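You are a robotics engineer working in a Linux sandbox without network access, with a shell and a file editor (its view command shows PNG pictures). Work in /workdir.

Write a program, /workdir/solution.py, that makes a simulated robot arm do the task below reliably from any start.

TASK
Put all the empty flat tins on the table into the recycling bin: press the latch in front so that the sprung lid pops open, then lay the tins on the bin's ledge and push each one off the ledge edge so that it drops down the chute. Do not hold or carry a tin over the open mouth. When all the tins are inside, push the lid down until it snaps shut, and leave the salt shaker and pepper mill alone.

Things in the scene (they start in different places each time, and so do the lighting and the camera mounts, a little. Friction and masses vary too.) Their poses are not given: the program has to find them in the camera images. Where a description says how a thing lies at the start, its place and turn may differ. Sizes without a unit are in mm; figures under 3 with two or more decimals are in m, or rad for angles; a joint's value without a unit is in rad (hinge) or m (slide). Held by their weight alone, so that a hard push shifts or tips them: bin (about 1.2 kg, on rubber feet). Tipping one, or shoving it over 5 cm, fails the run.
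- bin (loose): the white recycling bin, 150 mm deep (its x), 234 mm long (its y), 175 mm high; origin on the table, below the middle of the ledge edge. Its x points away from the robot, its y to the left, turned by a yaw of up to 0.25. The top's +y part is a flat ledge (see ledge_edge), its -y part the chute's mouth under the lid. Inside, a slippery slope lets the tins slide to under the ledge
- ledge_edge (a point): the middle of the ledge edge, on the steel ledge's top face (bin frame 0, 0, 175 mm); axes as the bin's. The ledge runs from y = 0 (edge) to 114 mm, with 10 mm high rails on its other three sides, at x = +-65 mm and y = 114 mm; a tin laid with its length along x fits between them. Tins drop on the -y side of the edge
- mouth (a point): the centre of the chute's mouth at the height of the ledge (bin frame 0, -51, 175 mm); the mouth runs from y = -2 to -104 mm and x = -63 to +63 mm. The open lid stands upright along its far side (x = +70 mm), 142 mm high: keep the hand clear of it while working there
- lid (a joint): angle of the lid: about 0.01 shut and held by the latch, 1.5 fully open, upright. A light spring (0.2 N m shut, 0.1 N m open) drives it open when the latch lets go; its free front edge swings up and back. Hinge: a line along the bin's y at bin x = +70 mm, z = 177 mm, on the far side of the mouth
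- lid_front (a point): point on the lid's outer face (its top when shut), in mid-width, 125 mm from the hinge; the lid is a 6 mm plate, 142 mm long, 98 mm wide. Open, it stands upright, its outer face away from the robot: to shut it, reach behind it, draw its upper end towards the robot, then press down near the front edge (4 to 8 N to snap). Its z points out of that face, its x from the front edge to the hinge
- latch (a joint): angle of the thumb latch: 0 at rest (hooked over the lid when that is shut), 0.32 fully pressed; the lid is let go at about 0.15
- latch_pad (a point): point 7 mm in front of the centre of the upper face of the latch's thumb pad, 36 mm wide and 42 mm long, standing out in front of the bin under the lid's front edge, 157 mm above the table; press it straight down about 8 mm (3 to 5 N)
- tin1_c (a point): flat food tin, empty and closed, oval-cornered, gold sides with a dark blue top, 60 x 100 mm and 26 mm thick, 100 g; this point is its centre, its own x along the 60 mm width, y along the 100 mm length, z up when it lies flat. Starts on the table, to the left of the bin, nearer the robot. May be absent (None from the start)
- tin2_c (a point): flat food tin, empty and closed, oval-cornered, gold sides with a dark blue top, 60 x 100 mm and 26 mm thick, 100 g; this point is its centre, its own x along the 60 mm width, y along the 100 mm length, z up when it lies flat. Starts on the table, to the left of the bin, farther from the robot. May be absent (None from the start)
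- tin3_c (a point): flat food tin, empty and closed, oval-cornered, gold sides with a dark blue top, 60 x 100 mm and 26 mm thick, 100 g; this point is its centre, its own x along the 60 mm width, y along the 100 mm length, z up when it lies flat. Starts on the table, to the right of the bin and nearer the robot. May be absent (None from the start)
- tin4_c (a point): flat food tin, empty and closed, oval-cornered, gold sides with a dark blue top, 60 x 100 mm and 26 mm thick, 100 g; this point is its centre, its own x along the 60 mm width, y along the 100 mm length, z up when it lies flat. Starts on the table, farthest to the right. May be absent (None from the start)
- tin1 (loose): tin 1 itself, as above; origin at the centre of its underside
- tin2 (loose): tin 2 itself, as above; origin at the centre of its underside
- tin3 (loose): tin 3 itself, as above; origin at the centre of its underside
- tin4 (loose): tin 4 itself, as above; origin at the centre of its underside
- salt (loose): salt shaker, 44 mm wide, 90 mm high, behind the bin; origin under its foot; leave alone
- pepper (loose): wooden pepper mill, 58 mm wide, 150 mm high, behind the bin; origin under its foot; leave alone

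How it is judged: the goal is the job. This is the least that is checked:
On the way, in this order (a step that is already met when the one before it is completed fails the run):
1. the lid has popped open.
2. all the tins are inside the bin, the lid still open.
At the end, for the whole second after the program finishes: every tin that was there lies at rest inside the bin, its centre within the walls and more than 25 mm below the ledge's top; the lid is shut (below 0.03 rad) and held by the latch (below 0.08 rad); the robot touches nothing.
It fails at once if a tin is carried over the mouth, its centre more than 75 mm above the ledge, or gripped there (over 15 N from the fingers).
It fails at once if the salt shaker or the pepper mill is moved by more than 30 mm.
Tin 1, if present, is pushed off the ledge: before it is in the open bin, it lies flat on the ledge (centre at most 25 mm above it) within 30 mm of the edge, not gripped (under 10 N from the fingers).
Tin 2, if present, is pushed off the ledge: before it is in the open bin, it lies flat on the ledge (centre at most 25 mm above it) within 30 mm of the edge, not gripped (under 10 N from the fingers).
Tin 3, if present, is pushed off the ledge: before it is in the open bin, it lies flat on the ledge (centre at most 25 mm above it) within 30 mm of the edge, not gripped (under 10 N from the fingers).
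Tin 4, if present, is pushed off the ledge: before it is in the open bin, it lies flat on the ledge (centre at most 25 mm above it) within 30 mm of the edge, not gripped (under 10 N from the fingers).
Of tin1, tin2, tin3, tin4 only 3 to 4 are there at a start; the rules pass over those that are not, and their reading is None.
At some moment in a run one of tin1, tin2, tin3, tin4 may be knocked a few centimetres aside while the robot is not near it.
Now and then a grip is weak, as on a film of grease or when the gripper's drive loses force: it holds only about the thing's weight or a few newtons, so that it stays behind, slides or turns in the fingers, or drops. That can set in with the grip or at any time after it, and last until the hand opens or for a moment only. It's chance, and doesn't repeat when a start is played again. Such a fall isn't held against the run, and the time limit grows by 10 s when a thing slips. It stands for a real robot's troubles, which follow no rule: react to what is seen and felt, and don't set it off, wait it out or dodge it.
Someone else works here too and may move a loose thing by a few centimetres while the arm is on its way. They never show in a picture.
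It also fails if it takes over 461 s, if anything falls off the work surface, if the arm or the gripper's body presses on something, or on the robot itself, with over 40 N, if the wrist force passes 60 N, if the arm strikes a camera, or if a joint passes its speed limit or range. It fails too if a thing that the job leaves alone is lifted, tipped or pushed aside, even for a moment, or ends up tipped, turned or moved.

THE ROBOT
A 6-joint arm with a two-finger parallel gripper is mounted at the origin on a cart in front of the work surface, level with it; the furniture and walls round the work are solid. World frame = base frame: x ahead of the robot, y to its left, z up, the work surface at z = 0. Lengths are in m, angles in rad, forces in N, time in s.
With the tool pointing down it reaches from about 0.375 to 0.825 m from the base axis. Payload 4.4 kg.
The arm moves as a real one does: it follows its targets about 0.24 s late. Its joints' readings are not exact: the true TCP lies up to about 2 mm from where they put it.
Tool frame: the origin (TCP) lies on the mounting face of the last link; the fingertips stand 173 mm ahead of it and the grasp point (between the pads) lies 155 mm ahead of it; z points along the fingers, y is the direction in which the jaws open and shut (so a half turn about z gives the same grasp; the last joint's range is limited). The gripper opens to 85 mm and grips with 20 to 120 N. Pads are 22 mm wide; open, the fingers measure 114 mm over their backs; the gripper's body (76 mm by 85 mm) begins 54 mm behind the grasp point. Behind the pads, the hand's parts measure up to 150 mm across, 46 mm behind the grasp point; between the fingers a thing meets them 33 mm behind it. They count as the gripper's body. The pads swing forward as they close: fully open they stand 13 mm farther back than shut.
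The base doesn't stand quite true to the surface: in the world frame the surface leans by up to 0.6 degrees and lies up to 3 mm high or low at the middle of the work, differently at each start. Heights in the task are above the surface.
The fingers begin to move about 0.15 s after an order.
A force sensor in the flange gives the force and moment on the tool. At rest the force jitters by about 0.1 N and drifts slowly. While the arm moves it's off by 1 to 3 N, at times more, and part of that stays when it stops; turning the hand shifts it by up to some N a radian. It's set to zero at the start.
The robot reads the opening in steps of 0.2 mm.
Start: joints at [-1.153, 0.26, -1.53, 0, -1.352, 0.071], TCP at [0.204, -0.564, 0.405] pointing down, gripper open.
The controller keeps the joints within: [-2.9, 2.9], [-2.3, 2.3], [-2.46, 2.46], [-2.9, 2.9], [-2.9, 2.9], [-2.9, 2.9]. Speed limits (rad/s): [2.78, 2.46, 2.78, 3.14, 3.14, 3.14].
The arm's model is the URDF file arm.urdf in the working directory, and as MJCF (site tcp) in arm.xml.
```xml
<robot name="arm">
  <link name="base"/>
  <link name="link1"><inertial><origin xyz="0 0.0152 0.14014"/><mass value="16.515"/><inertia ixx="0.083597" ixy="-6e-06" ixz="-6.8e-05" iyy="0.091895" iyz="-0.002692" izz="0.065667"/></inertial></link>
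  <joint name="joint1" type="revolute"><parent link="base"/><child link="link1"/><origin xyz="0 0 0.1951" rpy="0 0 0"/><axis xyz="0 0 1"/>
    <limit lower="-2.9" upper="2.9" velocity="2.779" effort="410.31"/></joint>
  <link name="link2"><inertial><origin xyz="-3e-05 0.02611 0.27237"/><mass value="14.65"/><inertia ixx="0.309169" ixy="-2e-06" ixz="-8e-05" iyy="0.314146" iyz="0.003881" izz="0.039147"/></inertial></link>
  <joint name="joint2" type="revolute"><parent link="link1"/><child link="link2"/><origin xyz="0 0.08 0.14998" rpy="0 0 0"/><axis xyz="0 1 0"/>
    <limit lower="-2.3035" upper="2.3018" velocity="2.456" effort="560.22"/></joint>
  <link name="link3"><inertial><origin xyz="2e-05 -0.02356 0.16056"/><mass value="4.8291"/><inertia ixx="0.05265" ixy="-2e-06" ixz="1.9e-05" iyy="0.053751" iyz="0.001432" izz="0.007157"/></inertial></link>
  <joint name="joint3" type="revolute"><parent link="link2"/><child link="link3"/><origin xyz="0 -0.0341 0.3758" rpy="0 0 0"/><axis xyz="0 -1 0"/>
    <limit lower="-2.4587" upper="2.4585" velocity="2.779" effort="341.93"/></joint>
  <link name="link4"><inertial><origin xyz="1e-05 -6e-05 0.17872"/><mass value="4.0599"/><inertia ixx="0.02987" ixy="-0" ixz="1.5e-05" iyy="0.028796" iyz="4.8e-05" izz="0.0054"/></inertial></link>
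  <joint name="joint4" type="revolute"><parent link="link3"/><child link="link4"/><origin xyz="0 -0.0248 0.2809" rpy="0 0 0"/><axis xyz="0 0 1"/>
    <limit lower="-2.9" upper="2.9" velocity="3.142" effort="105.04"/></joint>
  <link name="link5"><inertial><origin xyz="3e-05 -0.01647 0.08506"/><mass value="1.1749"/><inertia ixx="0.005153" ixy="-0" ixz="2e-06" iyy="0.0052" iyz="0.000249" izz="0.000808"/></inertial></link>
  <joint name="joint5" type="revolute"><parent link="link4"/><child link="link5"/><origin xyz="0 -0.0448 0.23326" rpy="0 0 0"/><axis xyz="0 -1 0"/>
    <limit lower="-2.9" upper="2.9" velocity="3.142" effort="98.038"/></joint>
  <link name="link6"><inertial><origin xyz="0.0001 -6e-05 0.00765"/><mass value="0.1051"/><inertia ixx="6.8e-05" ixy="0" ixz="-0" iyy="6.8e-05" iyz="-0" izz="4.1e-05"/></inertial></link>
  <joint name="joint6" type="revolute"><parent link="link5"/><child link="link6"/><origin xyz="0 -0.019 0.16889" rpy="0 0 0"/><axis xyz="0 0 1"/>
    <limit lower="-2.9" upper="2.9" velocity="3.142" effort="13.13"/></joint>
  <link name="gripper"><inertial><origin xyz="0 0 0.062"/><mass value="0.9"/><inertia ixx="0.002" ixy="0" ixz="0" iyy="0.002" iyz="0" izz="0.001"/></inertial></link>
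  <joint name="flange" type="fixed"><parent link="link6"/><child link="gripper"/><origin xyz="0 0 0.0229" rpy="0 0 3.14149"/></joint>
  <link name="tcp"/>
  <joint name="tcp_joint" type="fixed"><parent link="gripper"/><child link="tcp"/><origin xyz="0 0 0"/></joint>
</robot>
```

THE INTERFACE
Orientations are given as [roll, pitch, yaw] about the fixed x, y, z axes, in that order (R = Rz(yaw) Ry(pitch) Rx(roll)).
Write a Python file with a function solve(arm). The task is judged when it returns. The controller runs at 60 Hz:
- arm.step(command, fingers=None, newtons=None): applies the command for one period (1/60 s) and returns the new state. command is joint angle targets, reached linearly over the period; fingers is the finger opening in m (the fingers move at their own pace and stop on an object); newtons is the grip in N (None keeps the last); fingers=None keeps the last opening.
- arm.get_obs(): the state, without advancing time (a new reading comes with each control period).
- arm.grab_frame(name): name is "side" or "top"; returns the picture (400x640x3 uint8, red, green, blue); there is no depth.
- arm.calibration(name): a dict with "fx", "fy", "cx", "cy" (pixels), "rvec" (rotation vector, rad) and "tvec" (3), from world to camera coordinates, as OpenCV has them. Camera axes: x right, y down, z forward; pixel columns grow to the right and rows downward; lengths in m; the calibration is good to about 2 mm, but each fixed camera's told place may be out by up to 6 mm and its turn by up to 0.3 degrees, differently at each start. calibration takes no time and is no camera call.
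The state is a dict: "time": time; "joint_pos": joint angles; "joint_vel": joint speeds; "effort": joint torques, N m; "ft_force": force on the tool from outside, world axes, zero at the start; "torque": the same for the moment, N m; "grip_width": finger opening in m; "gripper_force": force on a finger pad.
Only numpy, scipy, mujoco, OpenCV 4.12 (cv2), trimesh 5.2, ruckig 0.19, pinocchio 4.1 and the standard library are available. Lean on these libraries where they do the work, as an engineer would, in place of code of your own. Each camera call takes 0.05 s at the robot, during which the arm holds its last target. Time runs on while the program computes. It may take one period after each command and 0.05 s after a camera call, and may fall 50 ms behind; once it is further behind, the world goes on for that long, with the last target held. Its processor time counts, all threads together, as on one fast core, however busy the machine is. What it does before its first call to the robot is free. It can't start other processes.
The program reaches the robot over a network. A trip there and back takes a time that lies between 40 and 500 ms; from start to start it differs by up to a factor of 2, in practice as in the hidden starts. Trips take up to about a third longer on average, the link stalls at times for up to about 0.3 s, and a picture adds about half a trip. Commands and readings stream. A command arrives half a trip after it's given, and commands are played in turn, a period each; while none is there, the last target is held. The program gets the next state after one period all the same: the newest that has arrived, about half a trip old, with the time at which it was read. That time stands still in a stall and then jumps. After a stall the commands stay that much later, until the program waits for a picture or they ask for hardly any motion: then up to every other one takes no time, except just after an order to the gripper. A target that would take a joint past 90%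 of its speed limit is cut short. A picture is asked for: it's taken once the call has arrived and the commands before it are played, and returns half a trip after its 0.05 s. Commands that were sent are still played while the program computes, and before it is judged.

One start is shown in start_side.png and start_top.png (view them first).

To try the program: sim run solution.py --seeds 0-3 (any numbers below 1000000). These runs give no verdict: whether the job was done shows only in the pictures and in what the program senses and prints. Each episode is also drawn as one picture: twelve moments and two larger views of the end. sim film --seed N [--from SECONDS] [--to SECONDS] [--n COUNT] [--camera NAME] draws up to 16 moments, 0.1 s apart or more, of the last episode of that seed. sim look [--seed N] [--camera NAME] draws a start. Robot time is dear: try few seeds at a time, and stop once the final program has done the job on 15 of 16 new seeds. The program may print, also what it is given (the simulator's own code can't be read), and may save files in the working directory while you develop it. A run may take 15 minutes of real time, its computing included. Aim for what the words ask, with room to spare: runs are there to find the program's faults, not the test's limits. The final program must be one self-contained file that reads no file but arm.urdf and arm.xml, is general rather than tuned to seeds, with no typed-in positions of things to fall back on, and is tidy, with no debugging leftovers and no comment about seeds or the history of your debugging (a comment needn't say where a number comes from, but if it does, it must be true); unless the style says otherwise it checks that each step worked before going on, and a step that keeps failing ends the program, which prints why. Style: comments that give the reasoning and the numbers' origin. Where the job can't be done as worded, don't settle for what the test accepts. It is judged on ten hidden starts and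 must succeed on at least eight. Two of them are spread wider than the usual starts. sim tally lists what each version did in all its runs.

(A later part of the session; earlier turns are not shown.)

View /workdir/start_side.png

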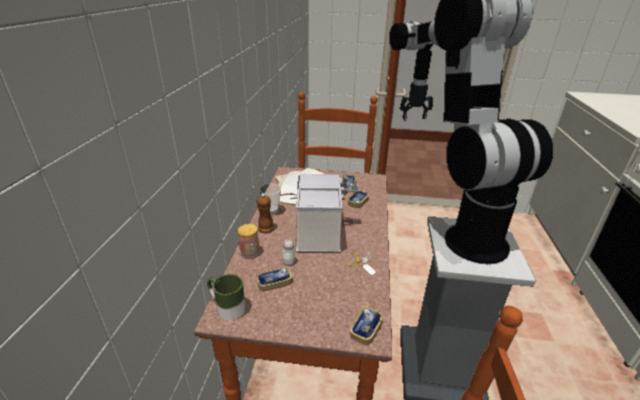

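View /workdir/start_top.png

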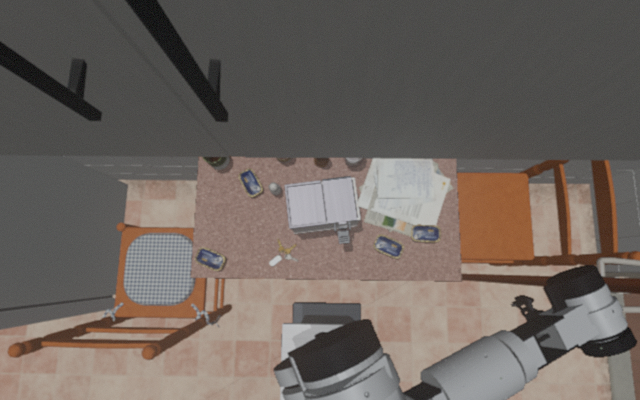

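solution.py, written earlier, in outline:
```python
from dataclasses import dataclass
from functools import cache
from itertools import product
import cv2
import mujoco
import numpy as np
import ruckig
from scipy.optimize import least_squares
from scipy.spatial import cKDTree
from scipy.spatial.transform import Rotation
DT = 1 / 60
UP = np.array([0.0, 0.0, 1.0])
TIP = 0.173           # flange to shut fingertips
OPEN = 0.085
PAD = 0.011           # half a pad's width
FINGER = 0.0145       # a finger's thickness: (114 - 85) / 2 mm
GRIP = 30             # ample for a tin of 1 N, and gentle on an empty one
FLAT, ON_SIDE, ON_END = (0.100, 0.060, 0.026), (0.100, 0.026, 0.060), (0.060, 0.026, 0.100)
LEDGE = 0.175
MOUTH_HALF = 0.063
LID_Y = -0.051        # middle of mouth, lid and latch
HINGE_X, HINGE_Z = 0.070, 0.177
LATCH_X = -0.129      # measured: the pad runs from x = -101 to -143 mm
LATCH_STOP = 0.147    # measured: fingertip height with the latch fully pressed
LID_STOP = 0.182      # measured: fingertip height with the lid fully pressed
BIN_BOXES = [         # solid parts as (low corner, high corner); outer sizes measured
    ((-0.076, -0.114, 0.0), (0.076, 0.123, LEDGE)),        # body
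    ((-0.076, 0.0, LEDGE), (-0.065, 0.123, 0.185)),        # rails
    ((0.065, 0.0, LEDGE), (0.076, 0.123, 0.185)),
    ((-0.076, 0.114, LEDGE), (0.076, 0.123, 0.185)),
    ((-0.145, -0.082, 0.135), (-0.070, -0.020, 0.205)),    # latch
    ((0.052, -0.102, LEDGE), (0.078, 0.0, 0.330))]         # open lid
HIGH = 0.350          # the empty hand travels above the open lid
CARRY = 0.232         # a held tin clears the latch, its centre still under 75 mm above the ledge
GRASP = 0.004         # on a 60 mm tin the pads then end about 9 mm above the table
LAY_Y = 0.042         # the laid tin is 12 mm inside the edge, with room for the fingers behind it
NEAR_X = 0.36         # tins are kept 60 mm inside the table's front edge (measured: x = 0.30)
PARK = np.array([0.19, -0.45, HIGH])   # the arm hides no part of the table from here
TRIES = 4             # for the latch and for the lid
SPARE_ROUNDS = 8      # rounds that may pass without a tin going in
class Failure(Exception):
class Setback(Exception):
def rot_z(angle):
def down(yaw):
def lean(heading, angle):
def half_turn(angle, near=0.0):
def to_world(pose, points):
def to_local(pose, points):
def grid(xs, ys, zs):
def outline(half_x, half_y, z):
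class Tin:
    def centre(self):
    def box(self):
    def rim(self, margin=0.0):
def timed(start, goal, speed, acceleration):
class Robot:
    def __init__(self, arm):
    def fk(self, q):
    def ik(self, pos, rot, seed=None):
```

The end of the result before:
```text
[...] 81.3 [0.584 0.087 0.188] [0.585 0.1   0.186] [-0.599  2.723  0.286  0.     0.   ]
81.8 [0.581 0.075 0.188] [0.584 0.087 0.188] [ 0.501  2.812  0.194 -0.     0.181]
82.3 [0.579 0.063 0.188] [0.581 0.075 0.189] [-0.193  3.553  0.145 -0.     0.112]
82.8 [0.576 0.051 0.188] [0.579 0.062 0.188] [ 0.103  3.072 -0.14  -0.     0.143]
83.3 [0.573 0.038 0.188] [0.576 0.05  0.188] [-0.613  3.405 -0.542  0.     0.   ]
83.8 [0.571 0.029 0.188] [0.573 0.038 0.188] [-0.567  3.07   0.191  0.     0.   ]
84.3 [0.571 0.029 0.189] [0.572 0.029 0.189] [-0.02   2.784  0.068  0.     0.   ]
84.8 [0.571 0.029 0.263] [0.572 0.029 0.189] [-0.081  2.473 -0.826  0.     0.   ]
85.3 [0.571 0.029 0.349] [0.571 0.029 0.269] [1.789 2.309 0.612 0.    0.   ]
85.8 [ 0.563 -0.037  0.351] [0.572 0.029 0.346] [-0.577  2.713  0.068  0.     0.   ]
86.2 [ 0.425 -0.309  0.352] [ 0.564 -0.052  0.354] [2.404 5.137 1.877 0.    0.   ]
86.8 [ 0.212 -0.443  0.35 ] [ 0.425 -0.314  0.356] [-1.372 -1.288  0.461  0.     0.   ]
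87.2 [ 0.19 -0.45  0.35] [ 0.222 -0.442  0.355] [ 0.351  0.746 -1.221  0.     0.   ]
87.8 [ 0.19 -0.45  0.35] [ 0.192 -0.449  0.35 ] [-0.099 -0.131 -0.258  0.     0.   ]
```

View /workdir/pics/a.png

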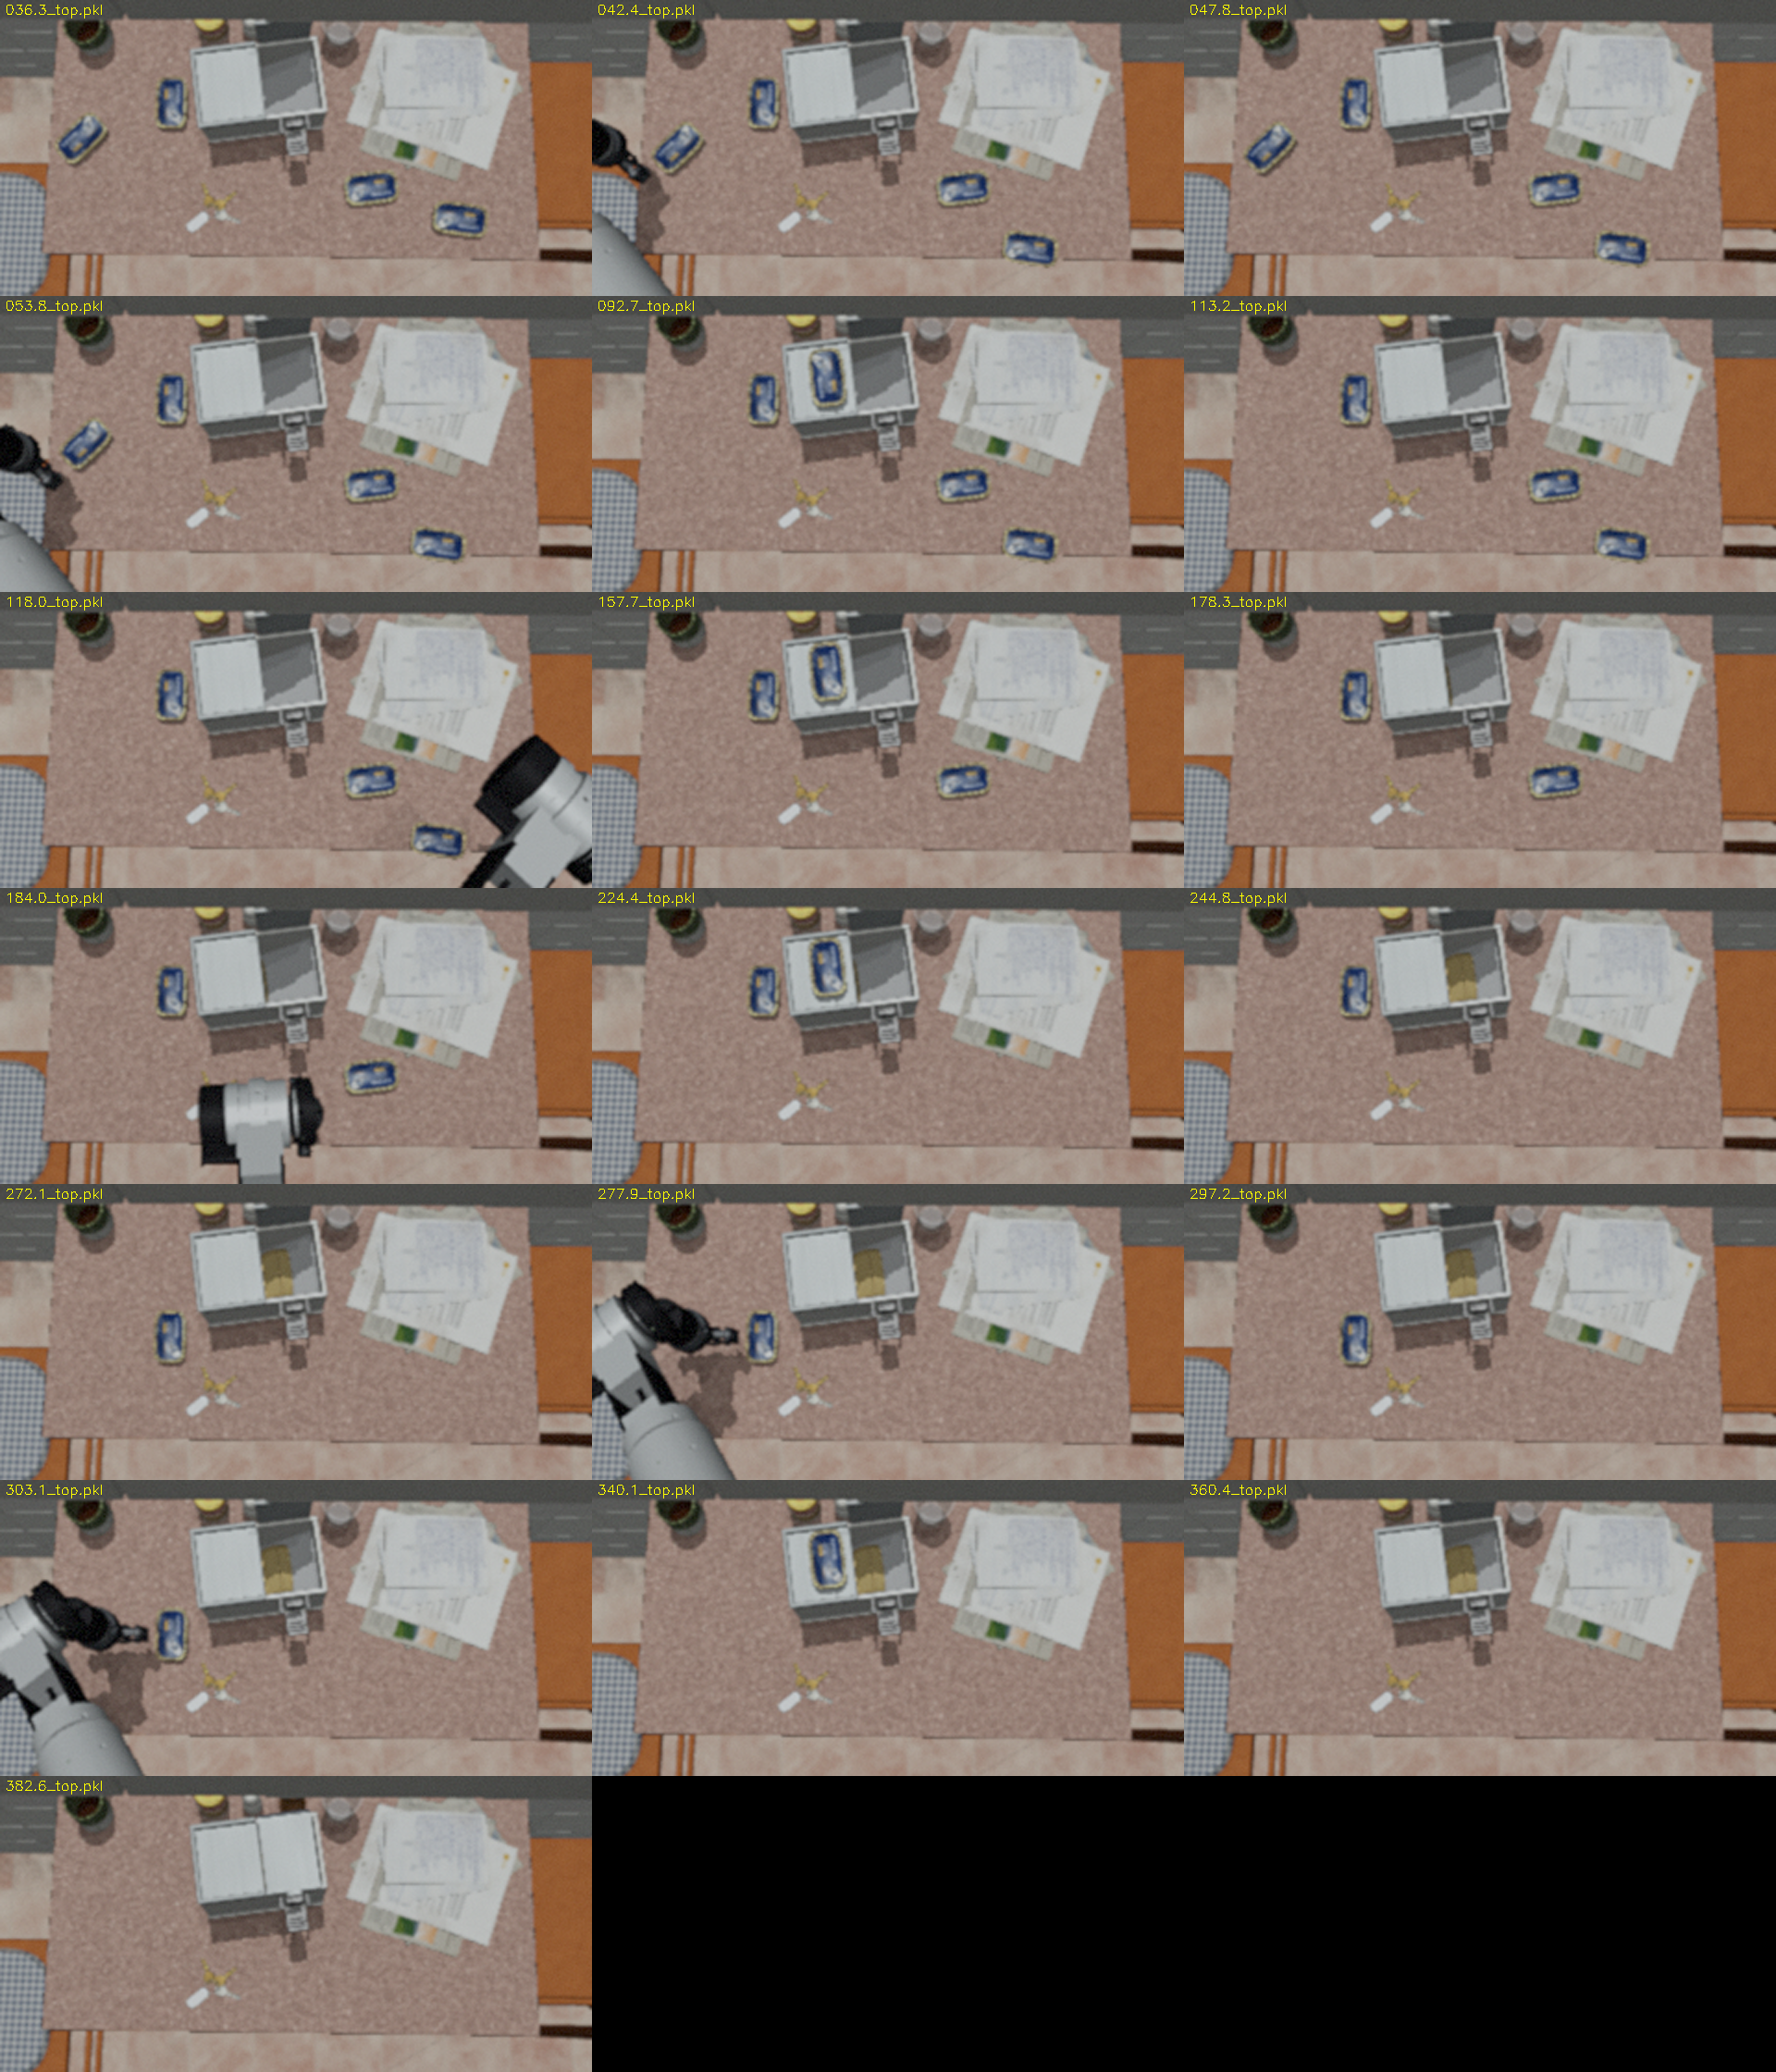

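```bash
cd /workdir; cat > lg.py <<'E'
import numpy as np,sys
from solution import *
class A:
    def get_obs(s):return dict(joint_pos=np.zeros(6))
r=Robot(A());L=np.load('data/%s/log.npy'%sys.argv[1]);np.set_printoptions(precision=3,suppress=True,linewidth=200)
if len(sys.argv)>2:
    for l in L[(L[:,0]>float(sys.argv[2]))&(L[:,0]<float(sys.argv[3]))][::int(sys.argv[4])]:print('%.1f'%l[0],r.fk(l[1:7])[0],r.fk(l[7:13])[0],l[13:16].round(1),l[16:])
else:
    f=np.abs(L[:,15]);o=[]
    while f.max()>9:
        i=f.argmax();o.append((L[i,0],f[i],r.fk(L[i,7:13])[0][2]));f[np.abs(L[:,0]-L[i,0])<3]=0
    print(' '.join('%.0fs:%.0fN@%.3f'%x for x in sorted(o)))
E
for d in r53194 r23848 r59253; do python lg.py $d; done; python lg.py r59253 260 268 20; python lg.py r59253 288.5 292 8; python lg.py r23848 53 55 5;  python lg.py r23848 265 276 20
```

```text
14s:9N@0.299 32s:20N@0.150 55s:31N@0.008 75s:20N@0.185 107s:31N@0.008 128s:12N@0.184 161s:31N@0.008 181s:18N@0.182 209s:10N@0.194 215s:18N@0.185
32s:13N@0.146 54s:27N@0.003 73s:20N@0.182 118s:26N@0.003 138s:19N@0.177 171s:28N@0.004 189s:14N@0.178 223s:32N@0.004 242s:13N@0.181 269s:9N@0.190 275s:17N@0.181
32s:11N@0.147 66s:29N@0.004 84s:13N@0.180 130s:28N@0.004 151s:21N@0.176 196s:30N@0.004 216s:13N@0.177 266s:13N@0.013 290s:28N@0.004 315s:28N@0.004 333s:21N@0.179 373s:9N@0.190 378s:16N@0.181
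260.0 [0.681 0.25  0.017] [0.681 0.25  0.017] [-7.8  3.6  0.2] [0. 0.]
260.3 [0.681 0.25  0.016] [0.681 0.25  0.017] [-8.5  3.8  0.1] [0. 0.]
260.7 [0.681 0.25  0.015] [0.681 0.25  0.016] [-8.   3.8 -0.4] [0. 0.]
261.0 [0.681 0.25  0.014] [0.681 0.25  0.015] [-7.5  3.8 -0.3] [0. 0.]
261.3 [0.681 0.25  0.013] [0.681 0.25  0.014] [-7.6  3.2  0. ] [0. 0.]
261.7 [0.681 0.25  0.012] [0.681 0.25  0.014] [-7.7  2.7 -0.3] [0. 0.]
262.0 [0.681 0.25  0.012] [0.682 0.251 0.013] [-7.4  3.3 -0.9] [0. 0.]
262.3 [0.677 0.25  0.012] [0.681 0.25  0.012] [-7.2  3.2 -0.1] [0. 0.]
262.7 [0.667 0.25  0.012] [0.679 0.249 0.009] [-7.   3.2 -0.7] [0. 0.]
263.0 [0.657 0.25  0.012] [0.67 0.25 0.01] [-7.1  3.1 -0.7] [-0.     0.169]
263.3 [0.647 0.249 0.012] [0.662 0.25  0.013] [-2.3  2.6 11.2] [-0.     4.252]
263.7 [0.637 0.249 0.012] [0.653 0.25  0.013] [-3.2  3.4  9.3] [-0.     3.536]
264.0 [0.627 0.249 0.012] [0.643 0.25  0.013] [-4.  3. 10.] [-0.     3.736]
264.3 [0.617 0.249 0.012] [0.633 0.249 0.013] [-3.2  3.4 11. ] [-0.     3.901]
264.7 [0.607 0.249 0.012] [0.623 0.249 0.013] [-3.3  2.4 10.3] [-0.     4.079]
265.0 [0.597 0.249 0.012] [0.613 0.249 0.013] [-2.1  2.8 10.9] [-0.     4.262]
265.3 [0.587 0.248 0.012] [0.603 0.249 0.013] [-2.9  3.  11.7] [-0.     4.453]
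265.7 [0.577 0.248 0.012] [0.593 0.249 0.013] [-2.4  2.9 12. ] [-0.    4.62]
266.0 [0.567 0.248 0.012] [0.583 0.249 0.014] [-2.   3.5 12. ] [-0.     4.809]
266.3 [0.59  0.248 0.015] [0.573 0.249 0.014] [-1.9  3.2 12.4] [-0.     5.013]
266.7 [0.59  0.248 0.067] [0.583 0.251 0.015] [-7.5  3.2 -0.7] [0. 0.]
267.0 [0.59  0.248 0.134] [0.585 0.246 0.035] [-7.1  1.9 -1.9] [0. 0.]
267.3 [0.59  0.248 0.197] [0.591 0.249 0.11 ] [-8.2  3.7 -1.1] [0. 0.]
267.7 [0.59  0.248 0.212] [0.591 0.249 0.174] [-8.5  3.9 -2. ] [0. 0.]
288.5 [0.493 0.248 0.005] [0.493 0.248 0.006] [-2.   4.8 -0.2] [0.085 0.   ]
288.6 [0.493 0.248 0.005] [0.493 0.248 0.006] [-2.   4.4  0.1] [0.085 0.   ]
288.8 [0.493 0.248 0.005] [0.493 0.248 0.005] [-1.8  4.6 -0. ] [0.085 0.   ]
288.9 [0.493 0.248 0.004] [0.493 0.248 0.005] [-1.9  4.5  0. ] [0.085 0.   ]
289.1 [0.493 0.248 0.004] [0.493 0.248 0.005] [-1.8  4.3 -0.3] [0.085 0.   ]
289.2 [0.493 0.248 0.004] [0.493 0.248 0.005] [-2.4  4.6  0. ] [0.085 0.   ]
289.3 [0.493 0.248 0.004] [0.493 0.248 0.004] [-1.8  4.7 -0.1] [0.085 0.   ]
289.4 [0.493 0.248 0.004] [0.493 0.248 0.004] [-2.   4.6 -0.1] [0.085 0.   ]
289.6 [0.493 0.248 0.004] [0.493 0.248 0.004] [-2.1  4.5 -0.1] [0.067 0.   ]
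289.7 [0.493 0.248 0.004] [0.493 0.248 0.004] [-6.6  2.  26.1] [ 0.059 27.684]
289.9 [0.493 0.248 0.004] [0.493 0.248 0.004] [-6.3  2.2 25.9] [ 0.059 27.693]
290.0 [0.493 0.248 0.005] [0.493 0.248 0.004] [-2.   4.5 -0.8] [0.06  9.743]
290.1 [0.493 0.248 0.013] [0.493 0.248 0.004] [-2.2  4.3  0.1] [0.06  8.908]
290.2 [0.493 0.248 0.033] [0.493 0.248 0.004] [-2.2  4.5  0. ] [0.06  8.907]
290.4 [0.493 0.248 0.065] [0.493 0.248 0.004] [-2.1  4.3  0.2] [0.06  8.907]
290.5 [0.493 0.248 0.105] [0.492 0.247 0.005] [-0.5  4.4 -1.7] [0.06  8.711]
290.6 [0.493 0.248 0.145] [0.488 0.245 0.018] [-2.8  5.6 -2.9] [0.06 6.99]
290.8 [0.493 0.248 0.183] [0.489 0.245 0.046] [-2.1  4.8  0.1] [0.043 0.   ]
290.9 [0.493 0.248 0.211] [0.492 0.247 0.082] [-2.6  5.2 -2.3] [0.022 0.   ]
291.1 [0.493 0.248 0.227] [0.493 0.247 0.121] [-1.7  5.2 -2.4] [0.001 0.   ]
291.2 [0.493 0.248 0.232] [0.493 0.248 0.159] [-1.9  5.6 -0.2] [0. 0.]
291.3 [0.493 0.248 0.232] [0.494 0.248 0.192] [-1.9  3.5  0.6] [0. 0.]
291.4 [0.493 0.248 0.236] [0.494 0.248 0.215] [-1.4  4.4  0.1] [0. 0.]
291.6 [0.493 0.248 0.252] [0.494 0.248 0.226] [-1.4  4.  -1.1] [0. 0.]
291.7 [0.493 0.248 0.279] [0.493 0.248 0.229] [-1.7  3.7 -0.6] [0. 0.]
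291.9 [0.493 0.248 0.31 ] [0.492 0.247 0.232] [-1.3  5.  -2.2] [0. 0.]
292.0 [0.493 0.248 0.335] [0.492 0.247 0.243] [-2.6  4.6 -0.5] [0. 0.]
53.0 [ 0.456 -0.33   0.003] [ 0.455 -0.33   0.004] [-0.2 -1.6 -0. ] [0.085 0.   ]
53.1 [ 0.456 -0.33   0.003] [ 0.455 -0.33   0.004] [-0.8 -1.4 -0. ] [0.085 0.   ]
53.2 [ 0.456 -0.33   0.003] [ 0.455 -0.33   0.004] [-1.1 -1.1 -0. ] [0.085 0.   ]
53.3 [ 0.456 -0.33   0.003] [ 0.455 -0.33   0.004] [-0.9 -1.1 -0.1] [0.085 0.   ]
53.4 [ 0.456 -0.33   0.003] [ 0.455 -0.33   0.004] [-1.2 -1.2 -0. ] [0.085 0.   ]
53.4 [ 0.456 -0.33   0.003] [ 0.455 -0.33   0.003] [-1.1 -1.3 -0.4] [0.085 0.   ]
53.5 [ 0.456 -0.33   0.003] [ 0.455 -0.33   0.003] [-1.  -1.3 -0.7] [0.078 0.   ]
53.6 [ 0.456 -0.33   0.003] [ 0.455 -0.33   0.003] [ 1.4 -2.3 -0.2] [0.066 0.271]
53.7 [ 0.456 -0.33   0.003] [ 0.455 -0.33   0.003] [-4.9  2.3 26.4] [ 0.059 27.557]
53.8 [ 0.456 -0.33   0.003] [ 0.455 -0.33   0.003] [-5.1  2.1 26.3] [ 0.059 27.584]
53.9 [ 0.456 -0.33   0.003] [ 0.455 -0.33   0.003] [-5.3  2.1 26.2] [ 0.059 27.582]
53.9 [ 0.456 -0.33   0.004] [ 0.455 -0.33   0.003] [-5.2  1.8 26.2] [ 0.059 27.582]
54.0 [ 0.456 -0.33   0.005] [ 0.455 -0.331  0.003] [-5.2  2.  26.3] [ 0.059 27.582]
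54.1 [ 0.456 -0.33   0.01 ] [ 0.455 -0.331  0.003] [-5.3  2.1 26.3] [ 0.059 27.582]
54.2 [ 0.456 -0.33   0.021] [ 0.455 -0.331  0.003] [-5.2  2.3 26.4] [ 0.059 27.583]
54.3 [ 0.456 -0.33   0.036] [ 0.455 -0.331  0.003] [-5.   2.  26.4] [ 0.059 27.583]
54.4 [ 0.456 -0.33   0.056] [ 0.455 -0.331  0.003] [-5.4  1.9 26.4] [ 0.059 27.582]
54.4 [ 0.456 -0.33   0.079] [ 0.455 -0.331  0.003] [-5.1  2.1 26. ] [ 0.059 27.579]
54.5 [ 0.456 -0.33   0.104] [ 0.455 -0.33   0.004] [-1.2 -0.8 -2.6] [ 0.059 32.444]
54.6 [ 0.456 -0.33   0.129] [ 0.452 -0.328  0.009] [-1.5 -1.3 -3. ] [ 0.059 32.455]
54.7 [ 0.456 -0.33   0.154] [ 0.449 -0.327  0.019] [ 0.5 -1.6 -3.3] [ 0.059 32.467]
54.8 [ 0.456 -0.33   0.178] [ 0.45  -0.327  0.034] [-1.9 -1.2 -2.7] [ 0.059 32.47 ]
54.9 [ 0.456 -0.33   0.198] [ 0.451 -0.328  0.058] [-2.  -1.4 -1.8] [ 0.059 32.473]
54.9 [ 0.456 -0.33   0.213] [ 0.453 -0.329  0.082] [-2.  -3.  -1.1] [ 0.059 32.474]
265.0 [ 0.53  -0.03   0.203] [ 0.538 -0.031  0.226] [-1.7  2.3  1.3] [0.    0.465]
265.3 [ 0.529 -0.029  0.196] [ 0.533 -0.03   0.213] [-0.1  0.8  1.8] [0.    0.479]
265.7 [ 0.529 -0.029  0.196] [ 0.529 -0.029  0.198] [0.8 2.9 1.4] [0.    0.446]
266.0 [ 0.529 -0.029  0.196] [ 0.529 -0.029  0.196] [-0.2  3.4  1.7] [0.    0.466]
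266.4 [ 0.529 -0.029  0.195] [ 0.529 -0.029  0.196] [0.2 3.2 1.4] [0.    0.454]
266.7 [ 0.529 -0.029  0.195] [ 0.529 -0.029  0.196] [0.1 3.2 1.6] [0.   0.46]
267.0 [ 0.529 -0.029  0.194] [ 0.529 -0.029  0.195] [-0.6  3.6  3. ] [0.    1.378]
267.3 [ 0.529 -0.029  0.193] [ 0.529 -0.029  0.195] [-1.9  3.9  4.2] [0.    1.702]
267.7 [ 0.529 -0.029  0.193] [ 0.529 -0.029  0.194] [-3.4  4.   4.9] [0.    1.861]
268.0 [ 0.529 -0.029  0.192] [ 0.529 -0.029  0.193] [-3.8  4.4  5.7] [-0.     2.402]
268.4 [ 0.529 -0.029  0.191] [ 0.529 -0.029  0.192] [-4.3  5.2  6.9] [-0.     2.732]
268.7 [ 0.529 -0.029  0.191] [ 0.529 -0.029  0.192] [-4.5  5.4  8. ] [-0.     3.111]
269.0 [ 0.529 -0.029  0.19 ] [ 0.529 -0.029  0.191] [-5.6  5.6  8.6] [-0.     3.571]
269.3 [ 0.529 -0.029  0.189] [ 0.529 -0.029  0.19 ] [-6.4  5.7  9.4] [-0.    4.09]
269.7 [ 0.529 -0.029  0.189] [ 0.529 -0.029  0.19 ] [-3.6  4.   5.2] [-0.     2.128]
270.0 [ 0.529 -0.029  0.188] [ 0.529 -0.029  0.189] [-2.8  3.2  3.9] [-0.     1.394]
270.3 [ 0.529 -0.029  0.187] [ 0.529 -0.029  0.188] [-3.6  3.1  5.1] [-0.    2.07]
270.7 [ 0.529 -0.029  0.187] [ 0.529 -0.029  0.188] [-4.5  4.1  5.7] [-0.     2.225]
271.0 [ 0.529 -0.029  0.186] [ 0.529 -0.029  0.187] [-3.1  3.2  4. ] [-0.     1.464]
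271.4 [ 0.529 -0.029  0.185] [ 0.529 -0.029  0.186] [-1.7  3.1  2.9] [-0.     0.792]
271.7 [ 0.529 -0.029  0.185] [ 0.529 -0.029  0.186] [-0.6  3.2  1.5] [-0.     0.354]
272.0 [ 0.529 -0.029  0.184] [ 0.529 -0.029  0.185] [-0.2  2.5  0.6] [0. 0.]
272.4 [ 0.529 -0.029  0.183] [ 0.529 -0.029  0.184] [0.2 2.3 0.2] [0. 0.]
272.7 [ 0.529 -0.029  0.183] [ 0.529 -0.029  0.184] [0.1 2.2 1.5] [0.    0.514]
273.0 [ 0.529 -0.029  0.182] [ 0.529 -0.029  0.183] [-0.8  2.7  1.2] [0.    0.537]
273.3 [ 0.529 -0.029  0.181] [ 0.529 -0.029  0.183] [-2.5  2.5  5. ] [0.    2.546]
273.7 [ 0.529 -0.029  0.181] [ 0.529 -0.029  0.182] [-3.6  2.9  9. ] [0.    4.604]
274.0 [ 0.529 -0.029  0.18 ] [ 0.529 -0.029  0.182] [-4.9  3.  12.3] [0.    6.474]
274.4 [ 0.529 -0.029  0.191] [ 0.529 -0.029  0.181] [-6.3  3.1 16.5] [0.    8.349]
274.7 [ 0.529 -0.029  0.237] [ 0.529 -0.029  0.181] [ 3.1  3.5 15.8] [0.    8.133]
275.0 [ 0.529 -0.029  0.323] [ 0.524 -0.029  0.202] [-1.2  1.6 -1.1] [0. 0.]
275.4 [ 0.529 -0.029  0.35 ] [ 0.529 -0.029  0.284] [ 1.3  2.  -0.7] [0. 0.]
275.7 [ 0.525 -0.057  0.35 ] [ 0.53  -0.029  0.339] [0.3 2.7 0.4] [0. 0.]
```

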